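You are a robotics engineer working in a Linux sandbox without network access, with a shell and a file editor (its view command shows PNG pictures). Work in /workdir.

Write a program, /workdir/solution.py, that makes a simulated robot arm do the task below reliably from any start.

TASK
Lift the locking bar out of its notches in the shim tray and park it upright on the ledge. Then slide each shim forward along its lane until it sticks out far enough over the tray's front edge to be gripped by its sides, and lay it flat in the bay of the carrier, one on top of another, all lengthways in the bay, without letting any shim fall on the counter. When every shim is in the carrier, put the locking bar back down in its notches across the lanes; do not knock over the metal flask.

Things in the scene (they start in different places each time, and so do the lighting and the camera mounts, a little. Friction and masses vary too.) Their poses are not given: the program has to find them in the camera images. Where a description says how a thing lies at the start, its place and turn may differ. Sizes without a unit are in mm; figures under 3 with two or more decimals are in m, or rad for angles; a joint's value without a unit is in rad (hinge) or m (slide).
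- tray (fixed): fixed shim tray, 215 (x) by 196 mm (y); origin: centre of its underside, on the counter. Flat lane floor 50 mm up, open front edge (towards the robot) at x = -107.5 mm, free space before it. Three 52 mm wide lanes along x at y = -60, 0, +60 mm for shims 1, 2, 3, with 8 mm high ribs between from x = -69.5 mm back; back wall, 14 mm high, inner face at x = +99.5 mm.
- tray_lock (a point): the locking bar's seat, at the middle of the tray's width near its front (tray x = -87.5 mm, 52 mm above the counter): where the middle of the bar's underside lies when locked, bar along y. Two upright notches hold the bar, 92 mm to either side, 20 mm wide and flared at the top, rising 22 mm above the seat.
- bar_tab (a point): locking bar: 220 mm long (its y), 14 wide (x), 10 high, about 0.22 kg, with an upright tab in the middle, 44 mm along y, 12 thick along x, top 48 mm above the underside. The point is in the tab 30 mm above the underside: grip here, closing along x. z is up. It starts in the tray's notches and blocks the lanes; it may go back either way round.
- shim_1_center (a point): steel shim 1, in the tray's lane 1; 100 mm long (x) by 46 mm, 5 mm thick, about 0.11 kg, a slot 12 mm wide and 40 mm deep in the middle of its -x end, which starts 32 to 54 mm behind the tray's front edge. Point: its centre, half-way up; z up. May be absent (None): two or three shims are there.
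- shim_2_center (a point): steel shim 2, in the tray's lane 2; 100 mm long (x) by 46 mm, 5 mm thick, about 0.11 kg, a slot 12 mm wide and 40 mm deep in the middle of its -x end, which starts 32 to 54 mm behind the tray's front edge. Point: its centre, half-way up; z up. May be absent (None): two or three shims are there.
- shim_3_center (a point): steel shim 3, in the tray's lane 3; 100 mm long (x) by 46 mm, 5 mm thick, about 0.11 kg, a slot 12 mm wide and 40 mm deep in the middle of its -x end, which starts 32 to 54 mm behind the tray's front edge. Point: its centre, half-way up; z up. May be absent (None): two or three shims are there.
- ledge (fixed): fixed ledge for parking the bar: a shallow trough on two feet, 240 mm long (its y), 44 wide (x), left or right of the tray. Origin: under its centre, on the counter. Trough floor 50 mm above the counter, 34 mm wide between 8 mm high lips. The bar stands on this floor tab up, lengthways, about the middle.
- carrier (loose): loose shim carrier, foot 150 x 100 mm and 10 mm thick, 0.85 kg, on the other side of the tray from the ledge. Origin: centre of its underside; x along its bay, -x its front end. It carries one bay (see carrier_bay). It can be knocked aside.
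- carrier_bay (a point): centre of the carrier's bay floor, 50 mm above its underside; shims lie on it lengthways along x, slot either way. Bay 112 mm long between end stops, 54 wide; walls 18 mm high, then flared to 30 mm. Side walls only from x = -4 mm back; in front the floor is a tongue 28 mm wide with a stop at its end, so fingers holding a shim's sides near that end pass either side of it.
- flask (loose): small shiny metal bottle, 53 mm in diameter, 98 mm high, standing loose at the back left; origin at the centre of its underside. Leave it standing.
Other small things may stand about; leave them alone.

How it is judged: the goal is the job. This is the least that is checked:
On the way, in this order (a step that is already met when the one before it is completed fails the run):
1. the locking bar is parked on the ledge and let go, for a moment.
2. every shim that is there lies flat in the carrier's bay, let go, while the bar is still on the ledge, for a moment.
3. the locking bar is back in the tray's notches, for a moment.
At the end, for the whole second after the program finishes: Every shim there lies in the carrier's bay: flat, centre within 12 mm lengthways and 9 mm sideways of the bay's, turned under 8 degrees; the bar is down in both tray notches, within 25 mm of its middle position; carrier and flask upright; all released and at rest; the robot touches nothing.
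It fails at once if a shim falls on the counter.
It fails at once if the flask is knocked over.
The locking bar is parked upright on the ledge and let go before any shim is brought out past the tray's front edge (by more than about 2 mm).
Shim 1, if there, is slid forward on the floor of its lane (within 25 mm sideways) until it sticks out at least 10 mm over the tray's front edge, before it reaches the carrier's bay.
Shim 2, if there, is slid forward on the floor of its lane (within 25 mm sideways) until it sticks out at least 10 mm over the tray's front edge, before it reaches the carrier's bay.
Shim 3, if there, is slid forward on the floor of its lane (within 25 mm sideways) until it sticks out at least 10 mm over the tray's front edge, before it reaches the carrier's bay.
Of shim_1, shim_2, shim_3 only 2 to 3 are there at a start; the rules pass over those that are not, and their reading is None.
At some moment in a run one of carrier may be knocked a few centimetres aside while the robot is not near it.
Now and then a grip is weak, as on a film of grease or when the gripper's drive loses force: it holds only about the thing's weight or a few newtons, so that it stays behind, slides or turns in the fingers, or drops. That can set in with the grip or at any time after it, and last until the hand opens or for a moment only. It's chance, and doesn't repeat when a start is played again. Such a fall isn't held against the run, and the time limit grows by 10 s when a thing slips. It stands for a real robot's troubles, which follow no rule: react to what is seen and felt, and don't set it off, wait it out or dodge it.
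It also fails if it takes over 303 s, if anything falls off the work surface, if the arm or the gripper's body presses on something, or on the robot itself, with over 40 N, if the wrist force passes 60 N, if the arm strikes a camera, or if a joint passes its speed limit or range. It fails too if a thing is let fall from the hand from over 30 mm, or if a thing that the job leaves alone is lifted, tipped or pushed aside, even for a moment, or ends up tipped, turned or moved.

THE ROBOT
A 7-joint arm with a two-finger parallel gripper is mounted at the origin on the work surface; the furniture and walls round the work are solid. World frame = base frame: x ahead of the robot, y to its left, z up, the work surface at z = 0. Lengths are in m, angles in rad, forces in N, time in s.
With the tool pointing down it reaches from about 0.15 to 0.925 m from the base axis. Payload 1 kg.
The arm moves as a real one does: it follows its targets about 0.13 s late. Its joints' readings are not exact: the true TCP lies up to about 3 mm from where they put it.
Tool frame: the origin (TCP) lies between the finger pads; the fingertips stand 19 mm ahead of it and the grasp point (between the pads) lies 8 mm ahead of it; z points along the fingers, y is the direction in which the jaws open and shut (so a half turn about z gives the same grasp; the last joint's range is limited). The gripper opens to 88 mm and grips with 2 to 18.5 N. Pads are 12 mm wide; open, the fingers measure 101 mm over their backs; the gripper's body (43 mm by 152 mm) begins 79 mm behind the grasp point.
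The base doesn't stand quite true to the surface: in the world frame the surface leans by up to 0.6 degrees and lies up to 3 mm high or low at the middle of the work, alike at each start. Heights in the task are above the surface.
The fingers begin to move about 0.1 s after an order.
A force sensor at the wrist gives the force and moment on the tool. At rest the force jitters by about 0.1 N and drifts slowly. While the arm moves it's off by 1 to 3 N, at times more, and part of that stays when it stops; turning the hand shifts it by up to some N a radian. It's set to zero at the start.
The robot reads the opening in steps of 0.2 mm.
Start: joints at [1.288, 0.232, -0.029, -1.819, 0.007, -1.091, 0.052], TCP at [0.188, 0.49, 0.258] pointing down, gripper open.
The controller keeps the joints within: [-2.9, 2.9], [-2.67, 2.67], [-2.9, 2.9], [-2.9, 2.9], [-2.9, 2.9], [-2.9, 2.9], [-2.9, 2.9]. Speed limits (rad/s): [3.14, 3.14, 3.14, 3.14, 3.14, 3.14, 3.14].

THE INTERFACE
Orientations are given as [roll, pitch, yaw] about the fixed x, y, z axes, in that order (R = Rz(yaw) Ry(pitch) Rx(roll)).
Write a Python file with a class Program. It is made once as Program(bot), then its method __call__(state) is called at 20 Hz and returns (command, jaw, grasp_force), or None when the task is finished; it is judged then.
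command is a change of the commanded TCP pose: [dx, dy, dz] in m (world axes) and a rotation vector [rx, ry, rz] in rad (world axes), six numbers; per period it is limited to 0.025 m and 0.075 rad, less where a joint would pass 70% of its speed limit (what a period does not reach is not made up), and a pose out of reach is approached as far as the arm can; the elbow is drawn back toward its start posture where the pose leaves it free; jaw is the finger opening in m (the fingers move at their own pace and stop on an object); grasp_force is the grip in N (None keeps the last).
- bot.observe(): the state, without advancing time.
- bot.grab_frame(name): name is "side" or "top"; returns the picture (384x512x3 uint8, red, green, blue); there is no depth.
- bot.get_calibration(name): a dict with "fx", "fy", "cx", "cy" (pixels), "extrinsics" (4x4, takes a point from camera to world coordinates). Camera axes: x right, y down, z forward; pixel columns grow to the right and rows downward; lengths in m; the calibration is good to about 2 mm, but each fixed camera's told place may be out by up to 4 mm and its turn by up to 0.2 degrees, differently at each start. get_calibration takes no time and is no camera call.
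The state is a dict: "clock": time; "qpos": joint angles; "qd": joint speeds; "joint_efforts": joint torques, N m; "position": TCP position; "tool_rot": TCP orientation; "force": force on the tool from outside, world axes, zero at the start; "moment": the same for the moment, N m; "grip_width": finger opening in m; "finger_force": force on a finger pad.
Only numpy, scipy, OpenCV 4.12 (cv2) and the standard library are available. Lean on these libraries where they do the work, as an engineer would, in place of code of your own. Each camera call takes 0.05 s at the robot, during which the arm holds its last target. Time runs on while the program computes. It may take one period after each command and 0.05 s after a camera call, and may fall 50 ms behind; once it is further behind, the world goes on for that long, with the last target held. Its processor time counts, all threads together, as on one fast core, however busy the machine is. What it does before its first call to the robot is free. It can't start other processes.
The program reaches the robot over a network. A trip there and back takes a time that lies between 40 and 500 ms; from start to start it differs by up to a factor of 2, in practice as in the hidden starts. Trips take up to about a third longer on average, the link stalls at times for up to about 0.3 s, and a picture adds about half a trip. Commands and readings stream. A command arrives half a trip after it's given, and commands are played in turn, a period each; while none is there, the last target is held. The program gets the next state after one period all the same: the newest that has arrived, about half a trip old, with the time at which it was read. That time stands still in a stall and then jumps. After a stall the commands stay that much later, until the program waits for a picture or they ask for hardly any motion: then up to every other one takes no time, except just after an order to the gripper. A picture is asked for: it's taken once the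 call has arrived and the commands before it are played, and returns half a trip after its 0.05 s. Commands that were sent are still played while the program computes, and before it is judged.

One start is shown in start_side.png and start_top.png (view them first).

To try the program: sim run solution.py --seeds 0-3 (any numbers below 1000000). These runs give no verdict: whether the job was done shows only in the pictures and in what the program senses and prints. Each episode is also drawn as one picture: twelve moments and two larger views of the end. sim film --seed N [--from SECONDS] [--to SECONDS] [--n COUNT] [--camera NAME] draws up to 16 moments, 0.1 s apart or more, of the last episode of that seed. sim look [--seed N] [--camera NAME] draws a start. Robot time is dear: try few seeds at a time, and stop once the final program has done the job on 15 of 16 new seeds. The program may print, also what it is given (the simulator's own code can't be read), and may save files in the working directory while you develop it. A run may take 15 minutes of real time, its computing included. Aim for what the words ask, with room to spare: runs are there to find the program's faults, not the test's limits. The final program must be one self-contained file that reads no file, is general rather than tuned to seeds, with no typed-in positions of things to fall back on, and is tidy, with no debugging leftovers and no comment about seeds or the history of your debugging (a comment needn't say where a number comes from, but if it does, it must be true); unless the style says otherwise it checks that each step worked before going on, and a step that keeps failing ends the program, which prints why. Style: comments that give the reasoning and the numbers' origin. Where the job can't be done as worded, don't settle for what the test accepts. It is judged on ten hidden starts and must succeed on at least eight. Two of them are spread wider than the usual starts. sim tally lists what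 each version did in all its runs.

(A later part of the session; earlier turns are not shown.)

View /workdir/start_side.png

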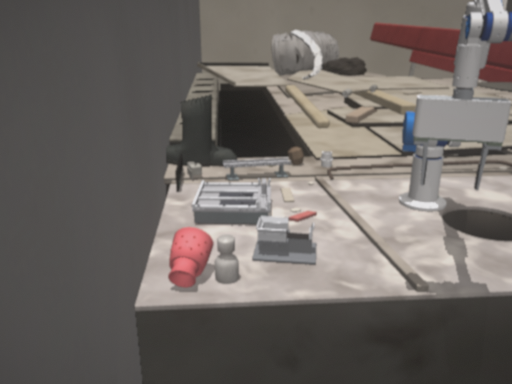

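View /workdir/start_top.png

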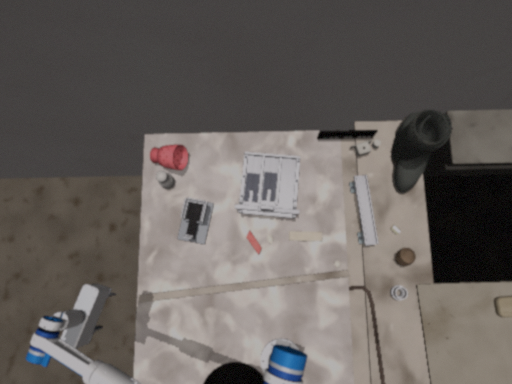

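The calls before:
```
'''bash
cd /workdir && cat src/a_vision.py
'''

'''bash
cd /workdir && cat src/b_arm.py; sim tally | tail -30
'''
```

```text
"""Move the shims from the tray into the carrier, with the locking bar parked meanwhile.

Seeing: a pixel covers about 3.4 mm, more than the job's clearances, so things are located by
drawing their box models and fitting the drawing to the picture, which is good to a fraction of
a pixel. The cameras' stated poses can be out by several mm, so the hand first feels where the
tray is and the cameras are shifted to agree with it.

Acting: the job is one generator that yields a command per period. Each step is checked by feel
or by sight, and after a mishap the program looks again and carries on from what it finds.

Dimensions of things are in mm, poses are [x, y, z, yaw] (m, rad) with optional [pitch, roll].
"""
import cv2
import numpy as np
from scipy import fft
from scipy.optimize import linprog
from scipy.spatial.transform import Rotation

cv2.setNumThreads(1)    # all threads' processor time is charged, so more of them gain nothing
MM = 1e-3


# ------------------------------------------------------------------------------- geometry

def attitude(pose):
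    """Rotation matrix of a pose."""
    return Rotation.from_euler("ZYX", np.r_[pose[3:], 0.0, 0.0][:3]).as_matrix()


def at(pose, *xyz):
    """World position of a point given in mm in a thing's frame."""
    return pose[:3] + attitude(pose) @ np.array(xyz, float) * MM


def pose_at(pose, *xyz):
    """The pose of something at that point, turned like the thing."""
    return np.r_[at(pose, *xyz), pose[3:6]]


def local(pose, points):
    """World points in a thing's frame, in mm."""
    return (points[..., :3] - pose[:3]) @ attitude(pose) / MM


def tilt(pose):
    """Degrees from level."""
    return np.degrees(np.arccos(min(attitude(pose)[2, 2], 1.0)))


def wrap(angle, period=2 * np.pi):
    return (angle + period / 2) % period - period / 2


def box(material, x, y, z, top=None, top_material=None):
    """A box from its x, y, z ranges; `top` gives other x, y ranges for its upper face."""
    def ring(xs, ys, height):
        (x0, x1), (y0, y1) = sorted(xs), sorted(ys)
        return [(x0, y0, height), (x1, y0, height), (x1, y1, height), (x0, y1, height)]
    corners = ring(x, y, z[0]) + ring(*(top or (x, y)), z[1])
    return np.array(corners) * MM, material, top_material or material


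# The models follow the task's description. What it leaves out (wall thicknesses, the flare,
# plinths and feet) was measured in the camera pictures.

def shim_parts(x=0.0, y=0.0, z=-2.5):
    height = (z, z + 5)
    return [box("shim", (x - 10, x + 50), (y - 23, y + 23), height),
            box("shim", (x - 50, x - 10), (y - 23, y - 6), height),
            box("shim", (x - 50, x - 10), (y + 6, y + 23), height)]


def bar_parts(x=0.0, z=0.0):
    return [box("bar", (x - 7, x + 7), (-110, 110), (z, z + 10)),
            box("bar", (x - 6, x + 6), (-22, 22), (z + 10, z + 48))]


def fallen_bar_parts():
    """The bar lying on its side, with its tab pointing along x."""
    return [box("bar", (0, 10), (-110, 110), (0, 14)), box("bar", (10, 48), (-22, 22), (1, 13))]


def tray_parts():
    parts = [box("plinth", (-100, 100), (-90.5, 90.5), (0, 45)),
             box("floor", (-107.5, 107.5), (-98, 98), (45, 50)),
             box("wall", (99.5, 107.5), (-98, 98), (50, 64))]
    for s in (-1, 1):
        parts += [box("wall", (-69.5, 99.5), (26 * s, 34 * s), (50, 58)),
                  box("wall", (-69.5, 99.5), (86 * s, 98 * s), (50, 58)),
                  box("post", (-104.5, -97.5), (86 * s, 98 * s), (50, 74)),
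                  box("post", (-77.5, -70.5), (86 * s, 98 * s), (50, 74))]
    return parts


def carrier_parts(shims=0):
    parts = [box("foot", (-75, 75), (-50, 50), (0, 10)),
             box("body", (-63, 63), (-14, 14), (10, 44)),
             box("body", (-63, -4), (-14, 14), (44, 50), top_material="bay"),
             box("plate", (-4, 63), (-34, 34), (44, 50), top_material="bay")]
    for s in (-1, 1):
        side, across = (27 * s, 34 * s), (-34, 34) if s > 0 else (-12.5, 12.5)
        parts += [box("wall", (-4, 63), side, (50, 68)),
                  box("wall", (-4, 63), side, (68, 80), top=((-4, 63), (33 * s, 39 * s))),
                  box("wall", (56 * s, 63 * s), across, (50, 68)),
                  box("wall", (56 * s, 63 * s), across, (68, 80), top=((62 * s, 68 * s), across))]
    for level in range(shims):
        parts += shim_parts(z=49.9 + 5 * level)
    return parts


def ledge_parts():
    parts = [box("trough", (-22, 22), (-120, 120), (44, 50))]
    for s in (-1, 1):
        parts += [box("lip", (17 * s, 22 * s), (-120, 120), (50, 58)),
                  box("foot", (-30, 30), (70 * s, 106 * s), (0, 4)),
                  box("foot", (-10, 10), (83 * s, 94 * s), (4, 44))]
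    return parts


# --------------------------------------------------------------------------------- vision

class Camera:
    def __init__(self, calibration):
        pose = np.array(calibration["extrinsics"], float)
        self.axes, self.eye = pose[:3, :3], pose[:3, 3].copy()
        self.focal = np.array([calibration["fx"], calibration["fy"]])
        self.centre = np.array([calibration["cx"], calibration["cy"]])

    def project(self, points):
        q = (points - self.eye) @ self.axes
        return q[..., :2] / q[..., 2:] * self.focal + self.centre


class View:
    """A picture, the camera that took it and, if known, how it looks without the thing sought."""

    def __init__(self, camera, image, backdrop=None):
        self.camera, self.image, self.backdrop = camera, image.astype(np.float32), backdrop

    def without(self, model, pose):
        """The picture with this thing, and a margin for its shadow, marked as unknown (NaN)."""
        height, width = self.image.shape[:2]
        drawn = model.draw(self.camera, pose, np.array([0, 0, width, height]))
        mask = cv2.dilate(cv2.resize(drawn, (width, height), interpolation=cv2.INTER_NEAREST), np.ones((7, 7)))
        return np.where(mask[..., None] > 0, np.float32(np.nan), self.image)

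    def sample(self, points):
        """Colours at a 2-D grid of world points."""
        pixels = self.camera.project(points).astype(np.float32)
        return cv2.remap(self.image, pixels, None, cv2.INTER_LINEAR, borderMode=cv2.BORDER_REPLICATE)


class Model:
    """Boxes that can be drawn; faces alike in material and direction share a label (a colour).
    `sliders` lists loose pieces as (their boxes' indices, axis); how far each has slid is a
    further entry of the pose, after the six usual ones."""
    FACES = np.array([[4, 5, 6, 7], [3, 2, 1, 0], [0, 1, 5, 4], [1, 2, 6, 5], [2, 3, 7, 6], [3, 0, 4, 7]])
    OVERSAMPLE = 4

    def __init__(self, parts, sliders=()):
        self.sliders = sliders
        self.corners = np.array([part[0] for part in parts])
        self.quads = q = self.corners[:, self.FACES]
        normals = np.cross(q[:, :, 2] - q[:, :, 0], q[:, :, 3] - q[:, :, 1])
        self.normals = normals / np.linalg.norm(normals, axis=-1, keepdims=True)
        directions = np.round(self.normals * 4).astype(int)
        known = {}
        self.labels = [[known.setdefault((part[1 if j else 2], *directions[i, j]), len(known) + 1)
                        for j in range(6)] for i, part in enumerate(parts)]

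    def draw(self, camera, pose, window):
        """Oversampled label image of the window (left, top, width, height)."""
        turn, k = attitude(pose), self.OVERSAMPLE
        eye = (camera.eye - pose[:3]) @ turn
        quads = self.quads.copy()
        for (boxes, axis), slid in zip(self.sliders, pose[6:]):
            quads[boxes, :, :, axis] += slid
        pixels = (camera.project(quads @ turn.T + pose[:3]) - window[:2] + 0.5) * k - 0.5
        pixels = np.round(pixels * 16).astype(np.int32)
        facing = np.einsum("ijk,ijk->ij", eye - self.quads[:, :, 0], self.normals) > 0
        # The cameras look down on everything: paint low parts before high ones, far before near.
        distance = np.linalg.norm(self.corners.mean(1) - eye, axis=1)
        image = np.zeros((window[3] * k, window[2] * k), np.uint8)
        for i in np.lexsort((-distance, np.round(self.corners[:, 0, 2], 3))):
            for j in np.flatnonzero(facing[i]):
                cv2.fillConvexPoly(image, pixels[i, j], self.labels[i][j], cv2.LINE_8, 4)
        return image

    def heights(self, pose, points):
        """Height of the model's upper side at world points; -inf beside it."""
        xy, tops = local(pose, points)[:, None, :2] * MM, self.corners[:, 4:]
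        over = ((xy >= tops[:, 0, :2]) & (xy <= tops[:, 2, :2])).all(-1)
        return np.where(over, tops[:, 0, 2] + pose[2], -np.inf).max(1)

    def underside(self):
        """Points on the boxes' lower faces, kept 2.5 mm in from the edges so that a small error
        of place does not put them on a neighbouring wall."""
        points = []
        for lo, hi in self.corners[:, [0, 2]]:
            spans = [np.linspace(a + 2.5 * MM, b - 2.5 * MM, int((b - a) / (4 * MM)) + 2)
                     for a, b in zip(lo[:2], hi[:2])]
            points += [(x, y, lo[2]) for x in spans[0] for y in spans[1]]
        return np.array(points)


class Match:
    """A model laid over one view. Lighting and paint vary, so the faces' colours are solved from
    the picture, and the background, unless known, is continued inwards from round the outline.
    Pixels that the model cannot explain (shadows, things in front) are weighted down. A `rough`
    match is blurred further, so that it still pulls the right way from a few pixels off."""
    BLUR = 0.8      # the cameras' blur in pixels, measured in their pictures

    def __init__(self, model, view, pose, rough=False):
        self.model, self.camera = model, view.camera
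        size = np.array(view.image.shape[1::-1])
        pixels = self.camera.project(model.corners.reshape(-1, 3) @ attitude(pose).T + pose[:3])
        lo = np.clip(np.floor(pixels.min(0)) - 7, 0, size - 8).astype(int)
        hi = np.clip(np.ceil(pixels.max(0)) + 8, lo + 8, size).astype(int)
        self.window = np.r_[lo, hi - lo]
        self.blur, outlier = (np.hypot(self.BLUR, 1.2), 25.0) if rough else (self.BLUR, 10.0)

        def crop(image):
            part = image[lo[1]:hi[1], lo[0]:hi[0]]
            return cv2.GaussianBlur(part, (0, 0), 1.2) if rough else part
        self.image = crop(view.image)
        labels = model.draw(self.camera, pose, self.window)
        seen = np.union1d(np.flatnonzero(np.bincount(labels.ravel())), [1])
        seen = seen[seen > 0]
        cover = np.stack([self.soften((labels == k).astype(np.float32)) for k in seen], -1)
        total = cover.sum(-1, keepdims=True)
        outside, mean = (total < 0.02).astype(np.float32), self.image.mean((0, 1))
        if view.backdrop is not None:
            self.background = crop(view.backdrop)
        else:
            self.background = ((cv2.GaussianBlur(self.image * outside, (0, 0), 2 * self.blur) + 1e-4 * mean)
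                               / (cv2.GaussianBlur(outside, (0, 0), 2 * self.blur)[..., None] + 1e-4))
        self.inside = total[..., 0] >= 0.02
        target = (self.image - (1 - total) * self.background)[self.inside]
        self.root = np.ones((len(target), 1), np.float32)       # square roots of the weights
        for _ in range(3):
            # The small pull towards the mean keeps barely visible faces from taking wild colours.
            self.share = cover[self.inside] * self.root
            self.inverse = np.linalg.inv(self.share.T @ self.share + 0.03 * np.eye(len(seen)))
            colours = self.inverse @ (self.share.T @ (target * self.root) + 0.03 * mean)
            error = ((cover[self.inside] @ colours - target) ** 2).mean(1, keepdims=True)
            self.root = (1 + error / outlier ** 2) ** -0.5
        self.palette = np.tile(np.r_[mean, 1].astype(np.float32), (256, 1, 1))
        self.palette[0], self.palette[seen, 0, :3] = 0, colours

    def soften(self, oversampled):
        small = cv2.resize(oversampled, tuple(self.window[2:].tolist()), interpolation=cv2.INTER_AREA)
        return cv2.GaussianBlur(small, (0, 0), self.blur)

    def render(self, pose):
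        labels = self.model.draw(self.camera, pose, self.window)
        drawn = self.soften(cv2.LUT(cv2.merge([labels] * 4), self.palette))
        return drawn[..., :3] + (1 - drawn[..., 3:]) * self.background

    def residual(self, pose):
        """The weighted difference from the picture that no other choice of colours removes."""
        error = (self.render(pose) - self.image)[self.inside] * self.root
        return (error - self.share @ (self.inverse @ (self.share.T @ error))).ravel()

    def likeness(self, pose):
        """Correlation, up to 1, between the edges in the drawing and in the picture."""
        a, b = (fine_detail(image, 1.5)[self.inside].ravel() for image in (self.render(pose), self.image))
        return float(a @ b / (np.linalg.norm(a) * np.linalg.norm(b) + 1e-6))

    def gain(self, pose):
        """How many pixels the model explains that the backdrop does not. Those it spoils count
        against it only lightly, for the thing may be partly hidden or in shadow."""
        before, after = (difference(self.image, image) ** 2 for image in (self.background, self.render(pose)))
        return float(np.maximum(before - after, 0.25 * (before - after)).sum())


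def difference(first, second):
    """0 to 1 per pixel. Any clear change counts alike; 14 grey levels is seven times the noise."""
    return np.minimum(np.linalg.norm(first - second, axis=2) / (14 * np.sqrt(3)), 1).astype(np.float32)


def fine_detail(image, sigma):
    return image - cv2.GaussianBlur(image, (0, 0), sigma)


def fit(model, views, pose, free=(0, 1, 3), rough=4, fine=6):
    """Refine the `free` entries of a pose; returns it with its likeness (mean over the views).
    Gauss-Newton steps, first rough, then fine, alternate with solving the colours anew. The
    drawing is rasterised, so its derivatives are taken over about a third of a pixel."""
    pose = np.array(pose, float)
    steps = np.diag(([MM, MM, MM, 0.015, 0.03, 0.05] + [MM] * 9)[:len(pose)])[list(free)]
    for is_rough, rounds, enough in ((True, rough, 0.4), (False, fine, 0.08)):
        for _ in range(rounds):
            matches = [Match(model, view, pose, is_rough) for view in views]

            def residual(p):
                return np.concatenate([m.residual(p) for m in matches])
            jacobian = np.stack([residual(pose + h) - residual(pose - h) for h in steps], 1) / 2
            move = -np.linalg.lstsq(jacobian.T @ jacobian, jacobian.T @ residual(pose), rcond=None)[0]
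            pose += np.clip(1.3 * move, -4, 4) @ steps      # the weights make plain steps too short
            if np.abs(move).max() < enough:
                break
    return pose, float(np.mean([Match(model, view, pose).likeness(pose) for view in views]))


class Finder:
    """Coarse search for a flat pattern, at every place and a set of turns, in a plan of the area
    the arm can reach. The pattern is a list of rectangles (x0, x1, y0, y1, brightness)."""
    CELL = 0.004
    XS, YS = np.arange(0.1, 0.9, CELL), np.arange(-0.66, 0.66, CELL)
    PADDED = (375, 240)

    def __init__(self, rectangles, yaws, surround):
        self.yaws, self.spectra = yaws, []
        footprint = [r[:4] + (1,) for r in rectangles]
        for yaw in yaws:
            mask = (self.stencil(footprint, yaw, 0) > 0.1).astype(np.float32)
            pattern = fine_detail(self.stencil(rectangles, yaw, surround), 2.5) * mask
            self.spectra.append((self.spectrum(pattern / np.linalg.norm(pattern)), self.spectrum(mask)))
        self.area = mask.sum()

    def stencil(self, rectangles, yaw, surround, half=38, k=4):
        image = np.full(((2 * half + 1) * k,) * 2, surround, np.float32)
        turn = attitude([0, 0, 0, yaw])[:2, :2]
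        for x0, x1, y0, y1, value in rectangles:
            cells = np.array([(x0, y0), (x1, y0), (x1, y1), (x0, y1)]) @ turn.T * MM / self.CELL
            points = np.round(((cells + half + 0.5) * k - 0.5) * 16).astype(np.int32)
            cv2.fillConvexPoly(image, points, value, cv2.LINE_8, 4)
        image = cv2.resize(image, None, fx=1 / k, fy=1 / k, interpolation=cv2.INTER_AREA)
        return cv2.GaussianBlur(image, (0, 0), 0.7)

    def spectrum(self, kernel):
        padded = np.zeros(self.PADDED, np.float32)
        padded[:len(kernel), :len(kernel)] = kernel
        return np.conj(fft.rfft2(np.roll(padded, -(len(kernel) // 2), (0, 1))))

    @classmethod
    def plan(cls, view, height):
        """The picture as seen from straight above, true for things at this height."""
        x, y = np.meshgrid(cls.XS, cls.YS)
        return view.sample(np.dstack([x, y, np.full_like(x, height)]))

    def search(self, field, count, noise=3.0):
        """The best `count` separate places, as (normalised correlation, x, y, yaw)."""
        detail = fine_detail(field, 2.5)
        first, second = fft.rfft2(detail, self.PADDED), fft.rfft2(detail ** 2, self.PADDED)
        scores = np.array([
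            fft.irfft2(first * pattern, self.PADDED)
            / np.sqrt(np.abs(fft.irfft2(second * mask, self.PADDED)) + self.area * noise ** 2)
            for pattern, mask in self.spectra])[:, :len(self.YS), :len(self.XS)]
        best, found = scores.max(0), []
        for _ in range(count):
            _, score, _, (i, j) = cv2.minMaxLoc(best)
            found.append((score, self.XS[i], self.YS[j], self.yaws[scores[:, j, i].argmax()]))
            cv2.circle(best, (i, j), 8, -1, cv2.FILLED)
        return found


LANES = (-60, 0, 60)
FLOOR, FRONT = 50, -107.5           # the tray's lane floor (z) and front edge (x)
SEAT = (-87.5, 0, 52)               # the locked bar's underside in the tray
TRAY, LEDGE, SHIM = Model(tray_parts()), Model(ledge_parts()), Model(shim_parts())
BAR, FALLEN_BAR = Model(bar_parts()), Model(fallen_bar_parts())
CARRIERS = [Model(carrier_parts(shims)) for shims in range(4)]


def make_finders():
    """Patterns as the top camera sees them: pale walls, dark shims, a black bay floor."""
    def turns(limit, step):
        return np.radians(np.arange(-limit, limit + 1, step))
    tray = [(-107, 107, -98, 98, 150), (99, 107, -98, 98, 190)]
    tray += [(-69, 100, y - w, y + w, 190) for y, w in ((-92, 6), (-30, 4), (30, 4), (92, 6))]
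    trays = []
    for absent in (None,) + LANES:
        shims = [r for y in LANES if y != absent
                 for r in ((-64, 36, y - 23, y + 23, 90), (-64, -24, y - 6, y + 6, 150))]
        trays.append(Finder(tray + shims, turns(40, 5), 140))
    carrier = [(-75, 75, -50, 50, 100), (-4, 64, -36, 36, 160), (-4, 56, -26, 26, 30),
               (-56, 0, -14, 14, 30), (-66, -56, -14, 14, 160)]
    ledge = [(-34, 34, -132, 132, 0), (-22, 22, -120, 120, 1)]
    shim = [(-60, 60, -33, 33, 0), (-50, 50, -23, 23, 1), (-50, -10, -6, 6, 0)]
    bar = [(-20, 20, -120, 120, 0), (-7, 7, -110, 110, 1)]
    return {"tray": trays, "carrier": Finder(carrier, turns(176, 8), 140),
            "ledge": Finder(ledge, turns(88, 4), 0), "shim": Finder(shim, turns(176, 8), 0),
            "bar": Finder(bar, turns(90, 3), 0)}


def shims_in_lanes(top, tray):
    """{lane y: shim centre x} from the brightness along each lane. A shim is about half as bright
    as the floor. Unlike a shadow, it is darker than the floor both behind it and in its slot,
    which wherever it starts includes x = -53 to -36."""
    xs, found = np.arange(-85.0, 95.0, 0.5), {}
    for lane in LANES:
        x, y = np.meshgrid(xs, lane + np.array([-16.0, -13.0, 13.0, 16.0, -2.0, 0.0, 2.0]))
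        points = np.dstack([x, y, np.full_like(x, FLOOR + 4)]) @ attitude(tray).T * MM + tray[:3]
        rows = top.sample(points).mean(2)
        sides, slot = rows[:4].mean(0), abs(xs + 45) < 7
        if (np.median(sides[abs(xs + 15) < 30]) < 0.85 * np.median(sides[abs(xs - 72) < 12])
                and sides[slot].mean() < 0.92 * rows[4:, slot].mean(1).max()):
            slope = np.gradient(np.log(sides))
            found[lane] = xs[np.argmax((slope[200:] - slope[:-200])[:90])] + 50     # ends 100 mm apart
    return found


def fit_full_tray(top, side, guess):
    """Fit the tray as it starts, with the bar and the shims free to slide in it.
    Returns (likeness, pose by the top camera, pose by the side camera, {lane y: shim x})."""
    shims = shims_in_lanes(top, guess)
    if len(shims) < 2:
        return 0.0, guess, guess, shims
    parts = bar_parts(SEAT[0], SEAT[2]) + [p for y, x in shims.items() for p in shim_parts(x, y, FLOOR)]
    sliders = [(slice(0, 2), 1)] + [(slice(2 + 3 * k, 5 + 3 * k), 0) for k in range(len(shims))]
    model, slid = Model(parts + tray_parts(), sliders), tuple(range(6, 6 + len(sliders)))
    by_top, top_likeness = fit(model, [top], np.r_[guess, 0, 0, np.zeros(len(slid))], (0, 1, 3) + slid)
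    # The two cameras' errors can add up to 15 mm, which is more than one fit can cross.
    starts = [np.r_[by_top[0] + dx * MM, by_top[1:]] for dx in (-9, 0, 9)]
    by_side, side_likeness = max((fit(model, [side], start, (0, 2)) for start in starts), key=lambda r: r[1])
    shims = {y: x + moved / MM for (y, x), moved in zip(shims.items(), by_top[7:])}
    return (top_likeness + side_likeness) / 2, by_top, by_side, shims


def find_tray(finders, top, side):
    """As fit_full_tray, from a coarse search. Lanes look alike, so the best guess is also tried
    one lane to either side."""
    grey = Finder.plan(top, 0.053).mean(2)
    _, x, y, yaw = max(finder.search(grey, 1)[0] for finder in finders)
    guesses = [pose_at(np.array([x, y, 0, yaw]), 0, shift, 0) for shift in LANES]
    return max((fit_full_tray(top, side, guess) for guess in guesses), key=lambda result: result[0])


def best_fit(model, views, guesses, z):
    """(pose, likeness) from the coarse guess that is best by its own score and by the model."""
    def merit(guess):
        pose, likeness = fit(model, views, [guess[1], guess[2], z, guess[3]], fine=2)
        return guess[0] + likeness, pose
    return fit(model, views, max(map(merit, guesses), key=lambda m: m[0])[1], free=(0, 1, 2, 3))


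def along_ray(camera, pose, z):
    """The pose moved to height z without moving in this camera's picture."""
    ray = pose[:3] - camera.eye
    return np.r_[camera.eye + ray * (z - camera.eye[2]) / ray[2], pose[3:]]


def come_to_rest(model, pose, ground):
    """The height and tilt at which a thing would lie on ground(points): the lowest place for its
    middle that keeps its underside above the ground, which is a linear program. Slopes cost a
    little, so that a thing on a narrow support stays level."""
    underside = model.underside()
    points = underside @ attitude(pose).T + pose[:3]
    middle = points.mean(0)
    lever = (points - middle)[:, :2]
    rise, *slopes = linprog([1] + [2 * MM] * 4, -np.c_[np.ones(len(lever)), lever, -lever],
                            points[:, 2] - ground(points), bounds=[(None, None)] + [(0, 0.6)] * 4).x
    tilt = Rotation.from_rotvec(np.arctan([slopes[1] - slopes[3], slopes[2] - slopes[0], 0]))
    turn = tilt * Rotation.from_matrix(attitude(pose))
    return np.r_[middle + [0, 0, rise] - turn.apply(underside.mean(0)), turn.as_euler("ZYX")]


def fit_fallen(model, views, pose, ground):
    """(gain, pose) of a thing lying on the ground. The top view gives its place and turn;
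    its height and tilt, which the pictures hardly show, follow from what is under it."""
    for rough, fine in ((3, 0), (1, 2), (0, 3)):
        rested = come_to_rest(model, pose, ground)
        pose = np.r_[along_ray(views[0].camera, pose, rested[2])[:3], rested[3:]]
        pose, _ = fit(model, views[:1], pose, rough=rough, fine=fine)
    return sum(Match(model, view, pose).gain(pose) for view in views), pose


def shim_shade(view, shim):
    """Brightness of the solid half of a shim."""
    return float(np.median(view.sample(np.array([[at(shim, x, y, 2.5) for x in range(0, 41, 8)]
                                                 for y in (-10, 0, 10)]))))


def seen_level(side, pivot, yaw, reach, shade, slack):
    """Whether the side view shows the far end of the held shim, `reach` mm from its pivot between
    the pads, within `slack` degrees of level. Anything as dark as a shim will pass for it."""
    for angle in np.radians(np.arange(0, slack + 1, 4)):
        shim = np.r_[pivot, yaw, angle]
        points = np.array([[at(shim, reach - back, y, 0) for back in range(6, 36, 4)] for y in (-10, 0, 10)])
        if np.mean(side.sample(points).mean(2) < 1.35 * shade) > 0.8:
            return True
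    return False
```

```text


# ------------------------------------------------------------------------------------ arm

PERIOD = 0.05
TIP = 19            # the fingertips stand this far ahead of the TCP, mm
PAD = 6             # half the pads' width, mm
FIRM = 18.5         # the strongest grip, N
WRIST_ROOM = 2.2    # rad that the last joint is turned at most, of its 2.9
UP = np.array([0.0, 0.0, MM])


class Failure(Exception):
    """The job cannot be carried on."""


class Dropped(Exception):
    """The fingers have closed on what they were holding: it is gone."""


class Arm:
    """Motions, as generators that yield one pose change per period. Positions are those of the
    point between the fingertips. The hand's bearing is [yaw, lean x, lean y]: it points down, is
    turned to that yaw and is then leant by that rotation vector. Bearings are interpolated entry
    by entry, so the wrist never takes a short cut through the end of its range."""

    def __init__(self, state):
        self.states = [state]
        self.target, self.bearing = self.tip, self.true_bearing
        self.jaw, self.grip = state["grip_width"], FIRM
        self.held_width = None      # mm, while something is carried

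    @staticmethod
    def bearing_of(axes):
        """The bearing that points down the z of these axes, with the jaws closing along their y."""
        lean = Rotation.align_vectors([axes[:, 2]], [[0, 0, 1]])[0]
        x, y, _ = lean.inv().apply(axes[:, 0])
        return np.r_[np.arctan2(y, x), lean.as_rotvec()[:2]]

    @staticmethod
    def turn_of(bearing):
        return Rotation.from_rotvec([*bearing[1:], 0]) * Rotation.from_euler("ZX", [bearing[0], np.pi])

    def facing(self, pose, quarter=False, either_way=True):
        """The bearing whose jaws close along a thing's y, or with `quarter` along its x. Of the
        two ways round it takes the nearer that keeps the wrist well inside its range, whose
        middle is where the yaw equals the direction from the base."""
        bearing, middle = self.bearing_of(attitude(pose)), np.arctan2(pose[1], pose[0])
        yaws = middle + wrap(bearing[0] + quarter * np.pi / 2 - middle + np.array([0, np.pi * either_way]))
        bearing[0] = min(yaws, key=lambda yaw: (abs(yaw - middle) > WRIST_ROOM, abs(yaw - self.bearing[0])))
        return bearing

    @property
    def state(self):
        return self.states[-1]

    @property
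    def tip(self):
        return self.state["position"] + Rotation.from_euler("xyz", self.state["tool_rot"]).apply(TIP * UP)

    @property
    def true_bearing(self):
        return self.bearing_of(Rotation.from_euler("xyz", self.state["tool_rot"]).as_matrix() * [1, -1, -1])

    @property
    def width(self):
        return self.state["grip_width"] / MM

    def step(self, target, bearing=None):
        bearing = self.bearing if bearing is None else bearing
        old, new = self.turn_of(self.bearing), self.turn_of(bearing)
        shift = (target - new.apply(TIP * UP)) - (self.target - old.apply(TIP * UP))
        self.target, self.bearing = target, bearing
        return np.r_[shift, (new * old.inv()).as_rotvec()]

    def wait(self, seconds):
        """Hold still; counted on the robot's clock, which stands while the link stalls."""
        end = self.state["clock"] + seconds - PERIOD / 2
        while self.state["clock"] < end:
            yield np.zeros(6)

    def feel(self):
        """The wrist force at rest. Its zero moves with the hand's bearing, so it only ever serves
        for comparing with another reading at the same bearing."""
        yield from self.wait(0.3)
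        return np.mean([state["force"] for state in self.states[-5:]], 0)

    def move(self, target, bearing=None, speed=0.25, within=1.5):
        """A straight move that starts and ends gently, at a mean `speed` or 0.8 rad/s. It then
        waits for the lagging arm to come `within` so many mm, unless that is None."""
        bearing = self.bearing if bearing is None else bearing
        for slowness in (1, 2):
            start, first = self.target, self.bearing
            distance, spin = np.linalg.norm(target - start), bearing - first
            seconds = slowness * max(distance / speed, np.linalg.norm(spin) / 0.8, np.sqrt(5 * distance), 0.15)
            for time in np.linspace(0, 1, int(seconds / PERIOD) + 2)[1:]:
                share = (3 - 2 * time) * time ** 2
                yield self.step(start + share * (target - start), first + share * spin)
            if within is None:
                return
            for _ in range(30):
                yield from self.wait(PERIOD)
                off, askew = np.linalg.norm(self.tip - target) / MM, wrap(self.true_bearing - bearing)
                if off < within and np.abs(askew).max() < 0.02 and np.abs(self.state["qd"]).max() < 0.05:
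                    return
            if off < 3 and np.abs(askew).max() < 0.02:
                return
            # The controller drops what a joint's speed does not allow: go on from where the arm is.
            self.target, self.bearing = self.tip, bearing + askew
        raise Failure("the arm does not get to where it is sent")

    def rise(self, z, within=10):
        """Go straight up to height z, if below it."""
        if self.target[2] < z - MM:
            yield from self.move(np.r_[self.target[:2], z], within=within)

    def follow(self, points, speed, zero):
        """Run through a chain of points at a steady speed, but ride up over it for as long as
        something pushes up with 10 N more than the force reading `zero`."""
        points = np.array([self.target, *points])
        run = np.r_[0, np.cumsum(np.linalg.norm(np.diff(points, axis=0), axis=1))]
        for s in np.linspace(0, run[-1], int(run[-1] / speed / PERIOD) + 2)[1:]:
            x, y, z = (np.interp(s, run, column) for column in points.T)
            pressed = self.state["force"][2] - zero[2] > 10
            yield self.step(np.array([x, y, max(z, self.target[2] + (0.5 if pressed else -2) * MM)]))

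    def creep(self, target, speed, force=3.0, zero=None):
        """Move slowly towards `target` until something pushes back with `force` (the reading
        wanders by about 1 N in slow moves). Returns where the fingertips then were, or None.
        The arm presses ever harder while its target lies beyond an obstacle, so the target is not
        let far ahead, stands still when the link stalls, and is taken back on contact."""
        if zero is None:
            zero = yield from self.feel()
        way = (target - self.target) / np.linalg.norm(target - self.target)
        deadline = self.state["clock"] + np.linalg.norm(target - self.target) / speed * 1.5 + 2
        while self.state["clock"] < deadline:
            left, ahead = (target - self.target) @ way, (self.target - self.tip) @ way
            if (zero - self.state["force"]) @ way > force:
                touched = self.tip
                yield self.step(self.target - way * ahead)
                return touched
            if left < 1e-6 and ahead < 0.7 * MM:
                break
            stalled = self.state["clock"] == self.states[-2]["clock"]
            hold = stalled or ahead > max(0.4 * speed, 4 * MM)
            yield self.step(self.target + way * (0.0 if hold else min(left, speed * PERIOD)))
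        return None

    def fingers(self, width, force=FIRM):
        """Open or close to `width` (mm), and wait until the fingers have stopped."""
        self.jaw, self.grip, self.held_width = width * MM, force, None
        before = self.width
        for count in range(30):
            last = self.width
            yield from self.wait(0.15)
            if abs(self.width - last) < 0.3 and (abs(self.width - before) > 1 or count > 5):
                break

    def grasp(self, width, force=FIRM):
        """Close the fingers; true if they hold something `width` mm wide, which is then watched."""
        yield from self.fingers(0, force)
        if abs(self.width - width) < 2:
            self.held_width = self.width
        return self.held_width is not None
versions 1-2: 56 runs
version 3, dev/exp1.py: 1 runs, on seeds 0; peak wrist force 28 N, highest fall 0 mm, largest shift of a thing to be left alone 0 mm
version 4, dev/run.py: 2 runs, on seeds 0-1; peak wrist force 11 N, highest fall 17 mm, largest shift of a thing to be left alone 8 mm
version 5, dev/run.py: 8 runs, on seeds 2-9; peak wrist force 14 N, highest fall 0 mm, largest shift of a thing to be left alone 0 mm
version 6, dev/run.py: 4 runs, on seeds 10-13; peak wrist force 65 N, highest fall 0 mm, largest shift of a thing to be left alone 0 mm
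version 7, dev/run.py: 4 runs, on seeds 10-13; peak wrist force 20 N, highest fall 70 mm, largest shift of a thing to be left alone 22 mm
version 8, dev/run.py: 4 runs, on seeds 14-17; peak wrist force 20 N, highest fall 71 mm, largest shift of a thing to be left alone 6 mm
version 9, dev/run.py: 4 runs, on seeds 17-20; peak wrist force 11 N, highest fall 81 mm, largest shift of a thing to be left alone 0 mm
version 10, dev/run.py: 4 runs, on seeds 21-24; peak wrist force 32 N, highest fall 33 mm, largest shift of a thing to be left alone 0 mm
version 11, dev/run.py: 8 runs, on seeds 24,106,111-112,123,128,132,136; peak wrist force 12 N, highest fall 0 mm, largest shift of a thing to be left alone 0 mm
version 12, dev/run.py: 4 runs, on seeds 24,106,111,123; peak wrist force 13 N, highest fall 0 mm, largest shift of a thing to be left alone 0 mm
version 13, dev/run.py: 4 runs, on seeds 110-111,117,133; peak wrist force 40 N, highest fall 7 mm, largest shift of a thing to be left alone 0 mm
version 14, dev/run.py: 4 runs, on seeds 25,110-111,117; peak wrist force 21 N, highest fall 1 mm, largest shift of a thing to be left alone 0 mm
The program as it stands hasn't run.
```

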